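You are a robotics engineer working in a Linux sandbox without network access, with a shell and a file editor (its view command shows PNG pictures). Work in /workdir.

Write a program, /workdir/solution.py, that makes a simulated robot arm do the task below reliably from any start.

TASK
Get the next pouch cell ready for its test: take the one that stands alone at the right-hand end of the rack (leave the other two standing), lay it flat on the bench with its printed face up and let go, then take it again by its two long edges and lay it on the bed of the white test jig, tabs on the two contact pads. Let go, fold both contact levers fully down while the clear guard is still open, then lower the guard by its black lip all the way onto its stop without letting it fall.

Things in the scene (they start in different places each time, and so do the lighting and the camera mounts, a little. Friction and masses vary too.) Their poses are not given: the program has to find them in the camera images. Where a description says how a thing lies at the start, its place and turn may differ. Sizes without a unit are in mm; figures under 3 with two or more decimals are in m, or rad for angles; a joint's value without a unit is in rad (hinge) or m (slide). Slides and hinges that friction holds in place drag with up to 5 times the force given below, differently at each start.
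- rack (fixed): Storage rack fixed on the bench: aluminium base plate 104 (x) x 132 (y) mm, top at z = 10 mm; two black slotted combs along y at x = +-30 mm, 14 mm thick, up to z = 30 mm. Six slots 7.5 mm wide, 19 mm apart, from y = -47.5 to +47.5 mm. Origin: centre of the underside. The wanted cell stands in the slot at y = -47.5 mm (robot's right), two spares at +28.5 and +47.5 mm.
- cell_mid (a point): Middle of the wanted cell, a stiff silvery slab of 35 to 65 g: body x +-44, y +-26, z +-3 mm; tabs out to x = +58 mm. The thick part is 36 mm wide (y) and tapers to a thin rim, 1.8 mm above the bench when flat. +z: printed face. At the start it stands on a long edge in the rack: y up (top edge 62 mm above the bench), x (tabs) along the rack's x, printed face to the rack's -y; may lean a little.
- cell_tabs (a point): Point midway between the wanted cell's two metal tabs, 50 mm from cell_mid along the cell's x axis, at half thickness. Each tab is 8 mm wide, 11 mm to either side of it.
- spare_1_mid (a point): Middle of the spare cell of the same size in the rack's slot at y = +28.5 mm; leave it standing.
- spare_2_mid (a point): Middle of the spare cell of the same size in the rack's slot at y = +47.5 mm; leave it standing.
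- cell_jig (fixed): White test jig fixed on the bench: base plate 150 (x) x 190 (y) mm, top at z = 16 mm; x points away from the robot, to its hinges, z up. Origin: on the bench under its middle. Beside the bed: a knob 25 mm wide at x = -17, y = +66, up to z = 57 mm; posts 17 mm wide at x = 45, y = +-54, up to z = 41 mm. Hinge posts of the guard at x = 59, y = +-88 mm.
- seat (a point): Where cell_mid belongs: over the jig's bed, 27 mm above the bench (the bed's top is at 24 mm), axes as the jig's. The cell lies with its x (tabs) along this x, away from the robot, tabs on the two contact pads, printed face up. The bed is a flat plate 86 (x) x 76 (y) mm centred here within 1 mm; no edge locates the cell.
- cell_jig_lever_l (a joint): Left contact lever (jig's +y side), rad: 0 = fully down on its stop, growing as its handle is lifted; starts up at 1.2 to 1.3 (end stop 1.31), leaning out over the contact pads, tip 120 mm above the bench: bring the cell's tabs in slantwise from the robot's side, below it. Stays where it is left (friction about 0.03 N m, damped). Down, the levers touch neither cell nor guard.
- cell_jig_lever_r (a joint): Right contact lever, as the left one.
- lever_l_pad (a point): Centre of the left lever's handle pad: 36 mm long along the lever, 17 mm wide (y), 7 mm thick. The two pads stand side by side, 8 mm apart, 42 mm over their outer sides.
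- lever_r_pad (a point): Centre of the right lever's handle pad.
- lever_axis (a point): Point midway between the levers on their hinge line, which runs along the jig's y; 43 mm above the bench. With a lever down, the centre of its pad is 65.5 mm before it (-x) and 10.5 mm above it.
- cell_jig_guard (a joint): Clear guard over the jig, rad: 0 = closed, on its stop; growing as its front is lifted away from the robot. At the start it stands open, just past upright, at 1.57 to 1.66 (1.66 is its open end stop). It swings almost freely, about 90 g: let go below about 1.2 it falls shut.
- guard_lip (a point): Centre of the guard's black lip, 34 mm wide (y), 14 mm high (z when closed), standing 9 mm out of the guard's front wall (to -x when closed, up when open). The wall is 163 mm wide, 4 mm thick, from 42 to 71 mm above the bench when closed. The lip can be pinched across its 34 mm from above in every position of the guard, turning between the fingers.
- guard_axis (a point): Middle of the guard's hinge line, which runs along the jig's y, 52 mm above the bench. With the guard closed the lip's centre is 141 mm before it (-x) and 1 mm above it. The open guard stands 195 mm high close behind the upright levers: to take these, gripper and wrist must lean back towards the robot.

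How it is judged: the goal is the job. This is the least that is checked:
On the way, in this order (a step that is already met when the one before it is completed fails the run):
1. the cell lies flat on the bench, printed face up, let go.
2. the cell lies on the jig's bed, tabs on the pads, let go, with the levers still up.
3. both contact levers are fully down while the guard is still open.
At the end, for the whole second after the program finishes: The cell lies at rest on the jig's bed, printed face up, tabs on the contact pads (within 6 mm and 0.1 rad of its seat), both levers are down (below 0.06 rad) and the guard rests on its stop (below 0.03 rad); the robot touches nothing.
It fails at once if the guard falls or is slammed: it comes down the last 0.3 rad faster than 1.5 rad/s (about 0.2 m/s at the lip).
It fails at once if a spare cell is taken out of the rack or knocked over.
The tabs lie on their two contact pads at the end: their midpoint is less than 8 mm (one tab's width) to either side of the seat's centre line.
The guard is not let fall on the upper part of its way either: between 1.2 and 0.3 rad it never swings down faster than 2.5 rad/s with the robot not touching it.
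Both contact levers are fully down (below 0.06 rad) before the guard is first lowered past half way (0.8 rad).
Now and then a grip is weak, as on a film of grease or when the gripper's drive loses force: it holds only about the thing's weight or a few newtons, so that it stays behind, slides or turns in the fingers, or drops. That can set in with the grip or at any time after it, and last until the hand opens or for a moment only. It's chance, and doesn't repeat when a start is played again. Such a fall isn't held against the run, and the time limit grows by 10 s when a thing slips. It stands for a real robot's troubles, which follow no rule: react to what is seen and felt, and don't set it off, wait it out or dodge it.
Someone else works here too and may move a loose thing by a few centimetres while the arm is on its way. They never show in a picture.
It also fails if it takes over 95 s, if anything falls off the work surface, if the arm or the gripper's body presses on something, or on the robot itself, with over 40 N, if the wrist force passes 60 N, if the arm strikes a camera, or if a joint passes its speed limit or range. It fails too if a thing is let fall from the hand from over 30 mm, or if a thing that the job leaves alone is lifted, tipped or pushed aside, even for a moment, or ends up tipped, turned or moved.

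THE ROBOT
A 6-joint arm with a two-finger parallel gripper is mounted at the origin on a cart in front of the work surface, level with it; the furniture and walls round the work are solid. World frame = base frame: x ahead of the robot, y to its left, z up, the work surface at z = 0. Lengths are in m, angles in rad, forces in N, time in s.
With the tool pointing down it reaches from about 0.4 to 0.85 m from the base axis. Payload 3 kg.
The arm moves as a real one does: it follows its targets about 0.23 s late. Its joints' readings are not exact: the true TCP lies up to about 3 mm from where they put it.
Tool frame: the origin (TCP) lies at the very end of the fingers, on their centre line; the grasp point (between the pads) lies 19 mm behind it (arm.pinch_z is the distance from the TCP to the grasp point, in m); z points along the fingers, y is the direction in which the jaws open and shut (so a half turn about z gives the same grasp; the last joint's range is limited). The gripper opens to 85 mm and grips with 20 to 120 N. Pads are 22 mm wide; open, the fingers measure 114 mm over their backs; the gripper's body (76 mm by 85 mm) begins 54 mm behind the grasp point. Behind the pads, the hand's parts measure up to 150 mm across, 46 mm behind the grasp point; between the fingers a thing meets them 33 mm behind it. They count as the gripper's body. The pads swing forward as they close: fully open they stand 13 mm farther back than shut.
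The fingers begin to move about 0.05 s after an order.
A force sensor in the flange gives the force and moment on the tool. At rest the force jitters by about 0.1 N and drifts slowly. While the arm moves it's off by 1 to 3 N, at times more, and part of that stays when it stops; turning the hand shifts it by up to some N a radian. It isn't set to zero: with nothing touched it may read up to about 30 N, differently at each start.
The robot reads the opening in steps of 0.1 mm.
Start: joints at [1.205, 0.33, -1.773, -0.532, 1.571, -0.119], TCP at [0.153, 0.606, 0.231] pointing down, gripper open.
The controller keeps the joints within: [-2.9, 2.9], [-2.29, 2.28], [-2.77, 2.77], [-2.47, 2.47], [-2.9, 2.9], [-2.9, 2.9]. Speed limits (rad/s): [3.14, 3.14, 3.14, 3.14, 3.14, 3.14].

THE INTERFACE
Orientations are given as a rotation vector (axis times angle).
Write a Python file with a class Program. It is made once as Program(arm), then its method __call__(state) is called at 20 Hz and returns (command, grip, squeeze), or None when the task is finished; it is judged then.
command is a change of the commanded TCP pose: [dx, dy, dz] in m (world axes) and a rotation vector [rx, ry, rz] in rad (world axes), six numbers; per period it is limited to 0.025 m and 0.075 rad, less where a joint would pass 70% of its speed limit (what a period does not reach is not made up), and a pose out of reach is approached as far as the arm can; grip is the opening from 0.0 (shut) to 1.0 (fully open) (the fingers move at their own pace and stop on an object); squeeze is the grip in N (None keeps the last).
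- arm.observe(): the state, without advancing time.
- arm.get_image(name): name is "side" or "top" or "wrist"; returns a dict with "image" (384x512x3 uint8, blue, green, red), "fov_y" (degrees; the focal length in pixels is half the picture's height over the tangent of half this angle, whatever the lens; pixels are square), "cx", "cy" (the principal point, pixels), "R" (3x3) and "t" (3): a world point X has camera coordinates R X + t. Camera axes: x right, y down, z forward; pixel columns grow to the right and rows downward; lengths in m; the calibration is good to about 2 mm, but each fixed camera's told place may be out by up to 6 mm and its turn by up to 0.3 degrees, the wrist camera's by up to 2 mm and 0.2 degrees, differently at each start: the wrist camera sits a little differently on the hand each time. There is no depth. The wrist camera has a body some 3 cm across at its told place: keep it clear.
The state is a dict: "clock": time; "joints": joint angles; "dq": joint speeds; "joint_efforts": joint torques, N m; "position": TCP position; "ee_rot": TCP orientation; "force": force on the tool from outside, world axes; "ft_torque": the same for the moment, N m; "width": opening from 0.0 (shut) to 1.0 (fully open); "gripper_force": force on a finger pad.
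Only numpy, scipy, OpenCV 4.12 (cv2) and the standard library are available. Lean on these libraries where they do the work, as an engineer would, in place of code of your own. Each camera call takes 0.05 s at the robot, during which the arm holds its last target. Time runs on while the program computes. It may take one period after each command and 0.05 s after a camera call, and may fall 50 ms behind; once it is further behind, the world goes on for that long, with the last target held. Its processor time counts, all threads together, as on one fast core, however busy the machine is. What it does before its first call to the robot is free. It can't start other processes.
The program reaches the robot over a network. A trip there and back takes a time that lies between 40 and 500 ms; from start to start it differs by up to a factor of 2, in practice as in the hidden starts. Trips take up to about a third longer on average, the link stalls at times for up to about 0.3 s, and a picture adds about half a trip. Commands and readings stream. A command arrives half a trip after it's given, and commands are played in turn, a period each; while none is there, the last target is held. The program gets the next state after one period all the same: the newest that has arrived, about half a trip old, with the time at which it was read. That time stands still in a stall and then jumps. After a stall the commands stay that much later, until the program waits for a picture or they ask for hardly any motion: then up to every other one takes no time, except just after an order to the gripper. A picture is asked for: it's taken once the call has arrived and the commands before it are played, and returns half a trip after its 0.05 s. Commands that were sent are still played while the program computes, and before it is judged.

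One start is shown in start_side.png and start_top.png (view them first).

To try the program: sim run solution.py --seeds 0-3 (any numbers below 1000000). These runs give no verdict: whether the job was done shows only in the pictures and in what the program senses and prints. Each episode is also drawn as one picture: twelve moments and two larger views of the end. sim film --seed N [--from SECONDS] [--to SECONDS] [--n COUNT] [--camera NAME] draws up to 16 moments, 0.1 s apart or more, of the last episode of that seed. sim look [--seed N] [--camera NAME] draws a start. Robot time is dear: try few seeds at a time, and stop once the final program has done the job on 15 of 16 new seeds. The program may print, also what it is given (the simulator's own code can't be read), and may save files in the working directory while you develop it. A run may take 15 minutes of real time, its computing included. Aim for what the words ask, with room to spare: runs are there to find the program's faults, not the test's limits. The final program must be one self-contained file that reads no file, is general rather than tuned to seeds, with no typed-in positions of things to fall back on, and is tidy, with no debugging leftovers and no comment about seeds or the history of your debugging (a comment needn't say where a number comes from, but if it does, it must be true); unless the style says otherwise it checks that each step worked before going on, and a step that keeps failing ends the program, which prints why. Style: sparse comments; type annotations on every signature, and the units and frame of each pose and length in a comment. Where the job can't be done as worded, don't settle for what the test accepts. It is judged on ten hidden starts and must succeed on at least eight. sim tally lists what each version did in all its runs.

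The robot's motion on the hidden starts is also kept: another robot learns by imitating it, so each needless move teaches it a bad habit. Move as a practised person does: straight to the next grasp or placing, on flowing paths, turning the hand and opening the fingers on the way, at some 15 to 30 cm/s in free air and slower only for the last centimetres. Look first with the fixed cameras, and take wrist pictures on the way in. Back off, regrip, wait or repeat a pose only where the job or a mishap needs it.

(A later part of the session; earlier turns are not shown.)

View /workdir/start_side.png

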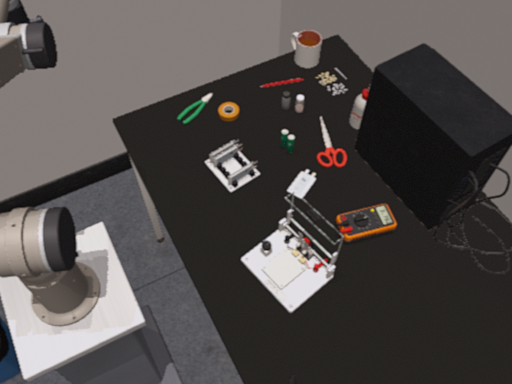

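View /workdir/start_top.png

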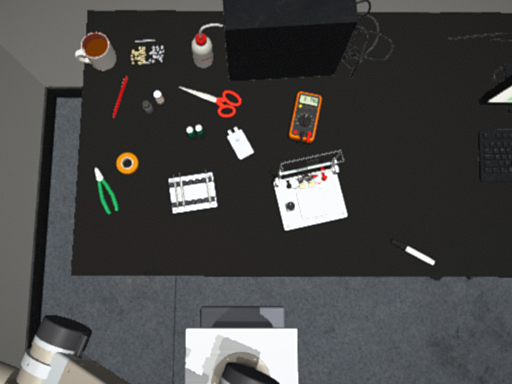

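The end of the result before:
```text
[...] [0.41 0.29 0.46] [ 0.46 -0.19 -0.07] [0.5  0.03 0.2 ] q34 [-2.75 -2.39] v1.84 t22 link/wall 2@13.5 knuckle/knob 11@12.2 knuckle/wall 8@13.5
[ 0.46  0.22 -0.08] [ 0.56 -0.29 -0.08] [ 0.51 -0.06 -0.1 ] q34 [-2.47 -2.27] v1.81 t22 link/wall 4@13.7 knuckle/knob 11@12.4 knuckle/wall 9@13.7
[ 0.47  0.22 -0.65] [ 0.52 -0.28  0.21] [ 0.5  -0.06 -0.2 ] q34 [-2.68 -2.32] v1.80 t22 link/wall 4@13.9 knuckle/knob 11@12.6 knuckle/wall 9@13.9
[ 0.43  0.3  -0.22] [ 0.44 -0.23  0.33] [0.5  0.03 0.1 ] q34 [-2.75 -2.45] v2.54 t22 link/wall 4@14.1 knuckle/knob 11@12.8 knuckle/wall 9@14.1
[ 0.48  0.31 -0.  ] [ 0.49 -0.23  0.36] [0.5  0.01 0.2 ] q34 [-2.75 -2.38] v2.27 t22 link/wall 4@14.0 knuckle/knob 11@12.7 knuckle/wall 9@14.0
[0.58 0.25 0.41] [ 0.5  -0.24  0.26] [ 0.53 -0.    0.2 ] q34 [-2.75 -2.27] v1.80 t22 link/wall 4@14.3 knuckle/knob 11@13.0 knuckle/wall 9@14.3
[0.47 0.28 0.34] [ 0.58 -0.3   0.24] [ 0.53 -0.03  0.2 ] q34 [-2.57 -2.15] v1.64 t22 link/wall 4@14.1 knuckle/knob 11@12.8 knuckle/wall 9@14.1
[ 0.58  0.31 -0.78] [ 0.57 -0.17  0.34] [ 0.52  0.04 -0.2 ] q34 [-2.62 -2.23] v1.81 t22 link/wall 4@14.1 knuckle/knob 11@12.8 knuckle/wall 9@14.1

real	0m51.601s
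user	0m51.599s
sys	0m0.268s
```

```bash
cd /workdir && cat -n solution.py | sed -n 1,420p
```

```bash
cd /workdir && cat -n solution.py | sed -n 421,900p
```

```bash
cd /workdir && cat dev/dry.py dev/run.py dev/ed.py; sim tally
```

```text
     1	"""Moves a pouch cell from its rack to the test jig, folds the levers and lowers the guard.
     2	
     3	Units are m, rad, N and s throughout. A pose is [x, y, z, yaw, lean, roll] in the world frame
     4	unless noted: lean tips its z axis towards its -x, roll towards its +y. The hand frame lies at
     5	the TCP, x towards the wrist camera, z back along the fingers. A hand goal is the hand's pose
     6	followed by the gap between the pads. The rack and jig frames lie on the bench under the
     7	middle of their base plates, the cell frame in the middle of the cell with x towards the tabs.
     8	"""
     9	from __future__ import annotations
    10	
    11	from collections import deque
    12	from dataclasses import dataclass
    13	from functools import cached_property, partial
    14	from typing import Any, Callable, Generator, Optional, Sequence
    15	
    16	import cv2
    17	import numpy as np
    18	from scipy.ndimage import map_coordinates
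    19	from scipy.optimize import brentq, least_squares
    20	from scipy.spatial.transform import Rotation
    21	
    22	Array = np.ndarray
    23	Numbers = Sequence[float] | Array
    24	Edges = tuple[Array, Array]  # points (m) and directions, anticlockwise as seen, in a thing's frame
    25	Command = tuple[Array, float, float]
    26	Steps = Generator[Command, None, Any]
    27	X, Y, Z, YAW, LEAN, ROLL, GAP = range(7)
    28	UP = np.eye(7)[Z]
    29	
    30	PERIOD = 0.05  # s
    31	TRIES = 6
    32	
    33	# Arm, m: shoulder height, upper arm, forearm, sideways offset, wrist link, wrist to TCP.
    34	SHOULDER, UPPER_ARM, FOREARM, OFFSET, WRIST, TOOL = 0.2755, 0.3619, 0.3148, 0.0742, 0.2320, 0.2269
    35	FOLD_LIMITS = (-2.75, -2.45)  # rad, third and fourth joint
    36	JOINT_SPEED = 1.8  # rad/s
    37	TOOL_FLIP = Rotation.from_euler("x", np.pi)
    38	FULL_GAP = 0.085  # m
    39	FINGER_LEAD = 0.2  # s by which the fingers answer sooner than the arm
    40	PAD_STIFFNESS = 24e3  # N of pad force per m of gap
    41	NEAR_CORNER, FAR_CORNER = (-0.011, 0.0, 0.001), (0.011, 0.0, 0.0)  # of the fingertips, m, hand frame
    42	PAD_IMAGE_OFFSET = np.array([0.0012, -0.0004, 0.0019])  # seen less modelled pads, m, hand frame
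    43	
    44	CELL = np.array([0.088, 0.052, 0.006])  # size, m, cell frame
    45	PRINT = np.array([0.064, 0.028, 0.003])  # size and height of the printed area, m, cell frame
    46	TABS = np.array([[0.051, 0.011, 0.0], [0.051, -0.011, 0.0]])  # m, cell frame
    47	RACK = np.array([0.104, 0.132, 0.010])  # base plate, m, rack frame
    48	SLOT_TOP = np.array([0.0, -0.0475, 0.062])  # middle of the standing cell's top edge, m, rack frame
    49	JIG = np.array([0.150, 0.190, 0.016])  # base plate, m, jig frame
    50	SEAT = np.array([-0.012, 0.0, 0.027])  # m, jig frame
    51	LEVER_AXIS = np.array([0.062, 0.0, 0.043])  # m, jig frame
    52	LEVER_TOP = 0.014  # m, top of a lowered lever's pad above its axis
    53	GUARD_AXIS = np.array([0.067, 0.0, 0.052])  # m, jig frame
    54	WALL_RADIUS = 0.1365  # m, from the guard's axis to the outside of its front wall
    55	
    56	CARRY_LEAN = 0.35  # rad, keeps the wrist camera clear of the open guard
    57	EDGE_GAP = 0.066  # m, opening round the cell's long edges
    58	GRIP_X = -0.004  # m, cell frame, where the fingertips' near corners take the edges
    59	
    60	# Parts of the wrist picture (top row, left column, right column) that these things cover.
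    61	FINGER_PIXELS = ((250, 150, 205), (250, 305, 360), (325, 0, 512))
    62	HELD_CELL_PIXELS = ((145, 180, 330),)
    63	
    64	MAP_STEP = 0.003  # m
    65	MAP_X, MAP_Y = np.arange(0.30, 0.85, MAP_STEP), np.arange(-0.55, 0.50, MAP_STEP)  # m, world
    66	
    67	
    68	class Failure(Exception):
    69	    """The job cannot go on."""
    70	
    71	
    72	class Mishap(Exception):
    73	    """A step went wrong and can be tried again."""
    74	
    75	
    76	def turn(pose: Array) -> Rotation:
    77	    return Rotation.from_euler("ZYX", [pose[YAW], -pose[LEAN], -pose[ROLL]])
    78	
    79	
    80	def make_pose(position: Numbers, rotation: Rotation) -> Array:
    81	    return np.r_[position, rotation.as_euler("ZYX") * [1, -1, -1]]
    82	
    83	
    84	def flat_pose(position: Numbers, yaw: float) -> Array:
    85	    return np.r_[position, yaw, 0.0, 0.0]
    86	
    87	
    88	def to_world(pose: Array, points: Numbers) -> Array:
    89	    return np.asarray(points) @ turn(pose).as_matrix().T + pose[:3]
    90	
    91	
    92	def to_local(pose: Array, points: Numbers) -> Array:
    93	    return (np.asarray(points) - pose[:3]) @ turn(pose).as_matrix()
    94	
    95	
    96	def compose(frame: Array, local: Array) -> Array:
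    97	    """World pose of a pose given in `frame`."""
    98	    return make_pose(to_world(frame, local[:3]), turn(frame) * turn(local))
    99	
   100	
   101	def relative(frame: Array, pose: Array) -> Array:
   102	    """A world pose expressed in `frame`."""
   103	    return make_pose(to_local(frame, pose[:3]), turn(frame).inv() * turn(pose))
   104	
   105	
   106	def wrap(angle: float) -> float:
   107	    return (angle + np.pi) % (2 * np.pi) - np.pi
   108	
   109	
   110	def grid(xs: Array, ys: Array, z: float) -> Array:
   111	    x, y = np.meshgrid(xs, ys, indexing="ij")
   112	    return np.stack([x, y, np.full_like(x, z)], axis=-1)
   113	
   114	
   115	def on_hinge(axis: Array, angle: float, along: float, above: float) -> Array:
   116	    """Jig-frame point (m) of a hinged part, `along` before and `above` its axis when shut."""
   117	    c, s = np.cos(angle), np.sin(angle)
   118	    return axis + np.array([s * above - c * along, 0.0, s * along + c * above])
   119	
   120	
   121	def joint_angles(pose: Array) -> Array:
   122	    """Joint angles (rad) for a hand pose."""
   123	    front, left, back = turn(pose).as_matrix().T
   124	    wrist = pose[:3] + TOOL * back
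   125	    base = np.arctan2(wrist[Y], wrist[X]) - np.arcsin(OFFSET / np.hypot(wrist[X], wrist[Y]))
   126	    out, side = np.array([[np.cos(base), np.sin(base), 0], [-np.sin(base), np.cos(base), 0]])
   127	    link = np.cross(side, back)
   128	    link /= np.linalg.norm(link)
   129	    joint = wrist - WRIST * link
   130	    reach, rise = joint @ out, joint[Z] - SHOULDER
   131	    cosine = (reach ** 2 + rise ** 2 - UPPER_ARM ** 2 - FOREARM ** 2) / (2 * UPPER_ARM * FOREARM)
   132	    elbow = np.arccos(np.clip(cosine, -1, 1))
   133	    shoulder = np.arctan2(reach, rise) - np.arctan2(
   134	        FOREARM * np.sin(elbow), UPPER_ARM + FOREARM * np.cos(elbow))
   135	    bend = np.arctan2(link @ out, link[Z]) - shoulder - elbow
   136	    return np.array([base, shoulder, -elbow, bend, np.arccos(back @ side),
   137	                     np.arctan2(link @ left, link @ front)])
   138	
   139	
   140	def reachable(goal: Array, pivot: Numbers = (0.0, 0.0, 0.0)) -> Array:
   141	    """The hand goal, leant less about `pivot` (m, hand frame) if the arm cannot fold so far."""
   142	    def upright(amount: float) -> Array:
   143	        turned = goal - amount * np.eye(7)[LEAN]
   144	        turned[:3] += to_world(goal, pivot) - to_world(turned, pivot)
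   145	        return turned
   146	
   147	    def room(amount: float) -> float:
   148	        return (joint_angles(upright(amount))[2:4] - FOLD_LIMITS).min()
   149	
   150	    if room(0.0) >= 0:
   151	        return goal.copy()
   152	    if room(0.6) < 0:
   153	        raise Failure("a pose is out of the arm's reach")
   154	    return upright(brentq(room, 0.0, 0.6, xtol=1e-4))
   155	
   156	
   157	def tip_setback(gap: float) -> float:
   158	    """How far (m) the fingertips stand behind the TCP at an opening (m)."""
   159	    return 0.0572 - np.sqrt(0.0575 ** 2 - (gap / 2 - 0.0055) ** 2)
   160	
   161	
   162	def hand_at(frame: Array, point: Numbers, gap: float, lean: float = 0.0, roll: float = 0.0,
   163	            tip: Numbers = (0.0, 0.0, 0.0)) -> Array:
   164	    """Hand goal that puts `tip` (m, hand axes, from the fingertips) at `point` (m, in `frame`)."""
   165	    pivot = np.add(tip, [0.0, 0.0, tip_setback(gap)])
   166	    goal = np.r_[compose(frame, np.r_[point, 0.0, lean, roll]), gap]
   167	    goal[:3] -= turn(goal).apply(pivot)
   168	    return reachable(goal, pivot)
   169	
   170	
   171	def holding(in_hand: Array, pose: Array) -> Array:
   172	    """Hand goal that brings a thing held at `in_hand` (hand frame) to a world pose."""
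   173	    return np.r_[compose(pose, relative(in_hand, np.zeros(6))), 0.0]
   174	
   175	
   176	def with_gap(goal: Array, gap: float) -> Array:
   177	    return np.r_[goal[:GAP], gap]
   178	
   179	
   180	class View:
   181	    """One picture; `error` (m, camera frame) is added to its told calibration."""
   182	
   183	    def __init__(self, shot: dict[str, Any], error: Numbers) -> None:
   184	        self.image = shot["image"]
   185	        self.grey = cv2.GaussianBlur(self.image.mean(axis=2, dtype=np.float32), (0, 0), 0.8)
   186	        self.rotation, self.shift = np.array(shot["R"]), np.add(shot["t"], error)
   187	        self.pose = make_pose(-self.rotation.T @ self.shift, Rotation.from_matrix(self.rotation.T))
   188	        self.focal = len(self.image) / 2 / np.tan(np.radians(shot["fov_y"]) / 2)
   189	        self.centre = np.array([shot["cx"], shot["cy"]])
   190	
   191	    @cached_property
   192	    def light(self) -> Array:
   193	        """0 on the dark bench, 1 on light things."""
   194	        return np.clip((self.grey - np.percentile(self.grey[::4, ::4], 30) - 20) / 50, 0, 1)
   195	
   196	    @cached_property
   197	    def ink(self) -> Array:
   198	        """How much darker than the light ground around it a thin mark is, as a share."""
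   199	        red = cv2.GaussianBlur(self.image[..., 2].astype(np.float32), (0, 0), 0.8)
   200	        ground = cv2.morphologyEx(red, cv2.MORPH_CLOSE, np.ones((11, 11), np.uint8))
   201	        return np.minimum((ground - red) / (ground + 30), 0.25)
   202	
   203	    def project(self, points: Array) -> Array:
   204	        seen = points @ self.rotation.T + self.shift
   205	        return seen[..., :2] / seen[..., 2:] * self.focal + self.centre
   206	
   207	    def sample(self, layer: Array, points: Array) -> Array:
   208	        """Values of a layer at a grid of world points (m)."""
   209	        return cv2.remap(layer, self.project(points).astype(np.float32), None, cv2.INTER_LINEAR)
   210	
   211	
   212	class Rectangle:
   213	    """Templates of a rectangle that is lighter than its surround; all lengths in m."""
   214	
   215	    def __init__(self, size: Array, band: float, step: float, yaws: Array) -> None:
   216	        self.yaws = yaws
   217	        span = int((np.hypot(*size[:2]) / 2 + band) / step)
   218	        offsets = grid(*[np.arange(-span, span + 1) * step] * 2, 0.0)
   219	        self.templates = []
   220	        for yaw in yaws:
   221	            local = to_local(flat_pose(np.zeros(3), yaw), offsets)
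   222	            outside = (np.abs(local) - size / 2)[..., :2].max(axis=-1)
   223	            rim, around = (-band < outside) & (outside < 0), (0 < outside) & (outside < band)
   224	            self.templates.append((rim / rim.sum() - around / around.sum()).astype(np.float32))
   225	
   226	    def search(self, values: Array, points: Array) -> tuple[Array, float]:
   227	        """Best pose and its contrast in `values`, sampled at a grid of world `points`."""
   228	        padded = np.pad(values, len(self.templates[0]) // 2)
   229	        peaks = [cv2.minMaxLoc(cv2.matchTemplate(padded, template, cv2.TM_CCORR))
   230	                 for template in self.templates]
   231	        best = int(np.argmax([peak[1] for peak in peaks]))
   232	        _, contrast, _, (column, row) = peaks[best]
   233	        return flat_pose(points[row, column], self.yaws[best]), contrast
   234	
   235	
   236	CELL_STEP, INK_STEP = 0.002, 0.0007  # m
   237	CELL_SHAPE = Rectangle(CELL, 0.008, CELL_STEP, np.arange(-np.pi / 2, np.pi / 2, 0.1))
   238	RACK_SHAPE, JIG_SHAPE = (Rectangle(size, 0.012, MAP_STEP, np.arange(-1.0, 1.01, 0.04))
   239	                         for size in (RACK, JIG))
   240	
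   241	
   242	def outline(size: Array, sides: str) -> Edges:
   243	    """The far, near, left or right sides of a rectangle of size[:2] at height size[2] (m)."""
   244	    directions = {"f": [1, 0, 0], "n": [-1, 0, 0], "l": [0, 1, 0], "r": [0, -1, 0]}
   245	    normals = np.repeat([directions[side] for side in sides], 32, axis=0)
   246	    tangents = np.cross([0, 0, 1], normals)
   247	    along = np.tile(np.linspace(-0.9, 0.9, 32), len(sides))[:, None] * tangents
   248	    return (normals + along) * size / 2 + [0, 0, size[2]], tangents
   249	
   250	
   251	def fit_edges(view: View, layer: Array, pose: Array, edges: Edges, free: Sequence[int],
   252	              reach: float, contrast: float = 20.0) -> tuple[Array, float]:
   253	    """Moves the `free` parts of a pose until its edges lie where `layer` drops off outwards.
   254	
   255	    Edges are sought within `reach` pixels. Returns the pose and the share of them that fit.
   256	    """
   257	    points, tangents = edges
   258	    scales = np.diag([0.003, 0.003, 0.003, 0.03, 0.03, 0.03])[list(free)]  # m and rad
   259	    for span in (reach, 4.0):
   260	        pixels = view.project(to_world(pose, points))
   261	        along = view.project(to_world(pose, points + 0.001 * tangents)) - pixels
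   262	        across = along[:, ::-1] * [-1, 1] / np.linalg.norm(along, axis=1, keepdims=True)
   263	        steps = np.arange(-span - 1.5, span + 1.6, 0.25)
   264	        rays = pixels[:, None] + across[:, None] * steps[:, None]
   265	        profile = map_coordinates(layer, [rays[..., 1], rays[..., 0]], order=1, cval=np.nan)
   266	        drop = np.nan_to_num(profile[:, :-12] - profile[:, 12:])
   267	        found = drop.max(axis=1) > contrast
   268	        if found.sum() < 6:
   269	            return pose, 0.0
   270	        edge = pixels + across * steps[drop.argmax(axis=1) + 6, None]
   271	
   272	        def misfit(change: Array) -> Array:
   273	            moved = to_world(pose + change @ scales, points)
   274	            return ((view.project(moved) - edge) * across).sum(axis=1)[found]
   275	
   276	        fit = least_squares(misfit, np.zeros(len(free)), loss="cauchy", f_scale=span / 5,
   277	                            ftol=1e-3, max_nfev=15)
   278	        pose, errors = pose + fit.x @ scales, fit.fun
   279	    return pose, float((np.abs(errors) < 1.5).sum() / len(points))
   280	
   281	
   282	def wrist_camera_error(view: View, hand: Array) -> Array:
   283	    """Error of the wrist camera's told place (m, camera frame), from the fully open pads."""
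   284	    tip, half = tip_setback(FULL_GAP), FULL_GAP / 2
   285	    rows = []  # point (m) and direction, hand frame
   286	    for side in (1, -1):
   287	        rows += [[x, side * half, tip, side, 0, 0] for x in np.linspace(-0.008, 0.006, 16)]
   288	        rows += [[-0.011, side * half, tip + z, 0, 0, -side] for z in np.linspace(0.005, 0.02, 16)]
   289	    expected = compose(hand, flat_pose(PAD_IMAGE_OFFSET, 0.0))
   290	    seen, support = fit_edges(view, -view.grey, expected, np.hsplit(np.array(rows), 2), (X, Y, Z), 10)
   291	    error = view.rotation @ (seen - expected)[:3]
   292	    print("cam", error.round(4), support)
   293	    return error if support > 0.5 and np.linalg.norm(error) < 0.004 else np.zeros(3)
   294	
   295	
   296	def find_plate(view: View, shape: Rectangle, size: Array, name: str) -> Array:
   297	    points = grid(MAP_X, MAP_Y, size[Z])
   298	    pose, contrast = shape.search(view.sample(view.light, points), points)
   299	    if contrast < 0.4:
   300	        raise Failure(f"the top camera does not show the {name}")
   301	    return flat_pose([pose[X], pose[Y], 0.0], pose[YAW])
   302	
   303	
   304	def fit_jig(view: View, jig: Array, hidden: Sequence[tuple[int, int, int]], reach: float) -> Array:
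   305	    """The jig's pose from its base plate; `hidden` lists (top row, left, right column) to skip."""
   306	    grey = view.grey.copy()
   307	    for top, left, right in hidden:
   308	        grey[top:, left:right] = np.nan
   309	    jig, support = fit_edges(view, grey, jig, outline(JIG, "nlr"), (X, Y, Z, YAW), reach, 30.0)
   310	    _, near_support = fit_edges(view, grey, jig, outline(JIG, "n"), (X,), 4.0, 30.0)
   311	    print("   jig", jig[:4].round(4), round(support, 2), round(near_support, 2))
   312	    if support < 0.4 or near_support < 0.18:
   313	        raise Mishap("the wrist camera does not show the jig's base plate")
   314	    return jig
   315	
   316	
   317	def on_map(layer: Array, points: Array) -> Array:
   318	    """Values of a bench map under world points (m)."""
   319	    cells = [(points[..., X] - MAP_X[0]) / MAP_STEP, (points[..., Y] - MAP_Y[0]) / MAP_STEP]
   320	    return map_coordinates(layer, cells, order=1)
   321	
   322	
   323	def footprints(rack: Array, jig: Array, margin: float) -> Array:
   324	    """Bench map of what lies under the rack, the jig and its open guard, or within `margin` (m)."""
   325	    points = grid(MAP_X, MAP_Y, 0.0)
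   326	    guard = compose(jig, flat_pose([0.08, 0.0, 0.0], 0.0))
   327	    return np.any([(np.abs(to_local(pose, points)) < size / 2 + margin).all(axis=-1)
   328	                   for pose, size in ((rack, RACK), (jig, JIG), (guard, JIG * [0.4, 1.1, 1.0]))], axis=0)
   329	
   330	
   331	def choose_spot(taken: Array, rack: Array, jig: Array) -> Array:
   332	    """Pose on the bench, on the way to the jig, with room to lay the cell down and retake it."""
   333	    room = cv2.distanceTransform((~taken).astype(np.uint8), cv2.DIST_L2, 3) * MAP_STEP
   334	    spots = grid(np.arange(0.50, 0.63, 0.01), np.arange(jig[Y], rack[Y], 0.01), 0.0).reshape(-1, 3)
   335	    way = np.linalg.norm(spots - rack[:3], axis=1) + np.linalg.norm(spots - jig[:3], axis=1)
   336	    # Discs that cover the cell and the tilted hand: centres and radii, m, spot frame.
   337	    centres = np.array([[0.0, 0.0, 0.0], [0.03, 0.0, 0.0], [0.0, 0.06, 0.0], [0.0, 0.11, 0.0]])
   338	    radii = np.array([0.075, 0.05, 0.05, 0.04])
   339	    yaws = np.arange(-0.5, 0.21, 0.1)
   340	    scores = []
   341	    for yaw in yaws:
   342	        discs = spots[:, None] + to_world(flat_pose(np.zeros(3), yaw), centres)
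   343	        clearance = (on_map(room, discs) - radii).min(axis=1)
   344	        turning = abs(yaw - (rack[YAW] + jig[YAW]) / 2)
   345	        scores.append(np.minimum(clearance, 0.035) - 0.1 * way - 0.03 * turning)
   346	    row, column = np.unravel_index(np.argmax(scores), np.shape(scores))
   347	    return flat_pose(spots[column], yaws[row])
   348	
   349	
   350	def find_standing_cell(view: View, rack: Array) -> Optional[Array]:
   351	    """Middle of the cell's top edge (m, rack frame), from its near corner against the bench."""
   352	    camera = to_local(rack, view.pose[:3])
   353	    shrink = (camera[Z] - SLOT_TOP[Z]) / (camera[Z] - RACK[Z])
   354	    plate_edge = camera[X] - (camera[X] + RACK[X] / 2 + 0.002) * shrink
   355	    points = grid(np.arange(plate_edge, -0.066, -0.0005),
   356	                  SLOT_TOP[Y] + np.arange(-0.008, 0.0081, 0.0005), SLOT_TOP[Z])
   357	    if len(points) < 8:
   358	        return None
   359	    grey = view.sample(view.grey, to_world(rack, points))
   360	    ridge = np.clip(grey - grey[:, [0, -1]].max(axis=1, keepdims=True) - 25, 0, None)
   361	    length = int(np.argmin(np.r_[ridge.any(axis=1), False]))
   362	    if length < 6:
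   363	        return None
   364	    corner = slice(length - 6, length)
   365	    y = np.average(points[corner, :, Y], weights=ridge[corner])
   366	    return np.array([points[length - 1, 0, X] + CELL[X] / 2, y, SLOT_TOP[Z]])
   367	
   368	
   369	def find_on_bench(view: View, near: Array, radius: float, clutter: Array) -> Optional[Array]:
   370	    """Pose of the cell, by its outline, if it lies within `radius` of `near` (m, world)."""
   371	    offsets = np.arange(-radius - 0.06, radius + 0.06, CELL_STEP)
   372	    points = grid(near[X] + offsets, near[Y] + offsets, near[Z])
   373	    values = view.sample(view.light, points) * (on_map(clutter, points) == 0)
   374	    cell, contrast = CELL_SHAPE.search(values, points)
   375	    rim = outline(CELL * [1, 1, 0.2], "fnlr")
   376	    cell, support = fit_edges(view, view.grey, cell, rim, (X, Y, Z, YAW), 10)
   377	    print("   bench", cell[:4].round(4), round(contrast, 2), round(support, 2))
   378	    if contrast < 0.55 or support < 0.6 or abs(cell[Z] - near[Z]) > 0.006:
   379	        return None
   380	    ahead, behind = view.sample(view.light, to_world(cell, [TABS, -TABS])).sum(axis=1)
   381	    return cell if ahead >= behind else flat_pose(cell[:3], wrap(cell[YAW] + np.pi))
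   382	
   383	
   384	def print_area(margin: float) -> Array:
   385	    """Grid over the printed area and a `margin` round it (m, cell frame)."""
   386	    x, y = np.round((PRINT[:2] / 2 + margin) / INK_STEP)
   387	    return grid(np.arange(-x, x + 1) * INK_STEP, np.arange(-y, y + 1) * INK_STEP, PRINT[Z])
   388	
   389	
   390	def find_by_print(view: View, pattern: Array, guess: Array, margin: float,
   391	                  twist: float) -> Optional[Array]:
   392	    """Pose of the cell in the plane of `guess`, within `margin` (m) and `twist` (rad) of it."""
   393	    points = print_area(margin)
   394	    dither = 0.01 * (np.indices(points.shape[:2]).sum(axis=0) % 2).astype(np.float32)  # no blanks
   395	    best, found = 0.0, guess
   396	    for yaw in np.arange(-twist, twist + 0.001, 0.02 if twist < 1 else 0.07):
   397	        turned = compose(guess, flat_pose(np.zeros(3), yaw))
   398	        marks = view.sample(view.ink, to_world(turned, points)) + dither
   399	        match = cv2.matchTemplate(marks, pattern, cv2.TM_CCOEFF_NORMED)
   400	        _, score, _, (column, row) = cv2.minMaxLoc(match)
   401	        if score > best:
   402	            shift = (np.array([row, column]) - (np.array(match.shape) - 1) / 2) * INK_STEP
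   403	            best, found = score, compose(turned, flat_pose([*shift, 0.0], 0.0))
   404	    print("   ink", round(best, 2), relative(guess, found).round(4))
   405	    return found if best > (0.55 if twist < 1 else 0.7) else None
   406	
   407	
   408	def find_open_guard(view: View, jig: Array) -> Optional[float]:
   409	    """The guard's angle (rad), from the two bright edges of its front wall."""
   410	    angles = np.arange(1.15, 1.72, 0.004)
   411	    ys = np.outer(np.r_[-0.078:-0.03:20j, 0.03:0.078:20j], [0, 1, 0])  # m, jig frame
   412	    ridges = cv2.morphologyEx(view.grey, cv2.MORPH_TOPHAT, np.ones((11, 1), np.uint8))
   413	    score = np.zeros(len(angles))
   414	    for above in (-0.010, 0.018):
   415	        lines = [on_hinge(GUARD_AXIS, angle, WALL_RADIUS - 0.001, above) + ys for angle in angles]
   416	        score += np.percentile(view.sample(ridges, to_world(jig, lines)), 30, axis=1)
   417	    print("   guard", angles[score.argmax()], score.max(), np.median(score))
   418	    return float(angles[score.argmax()]) if score.max() > 30 else None
   419	
   420
```

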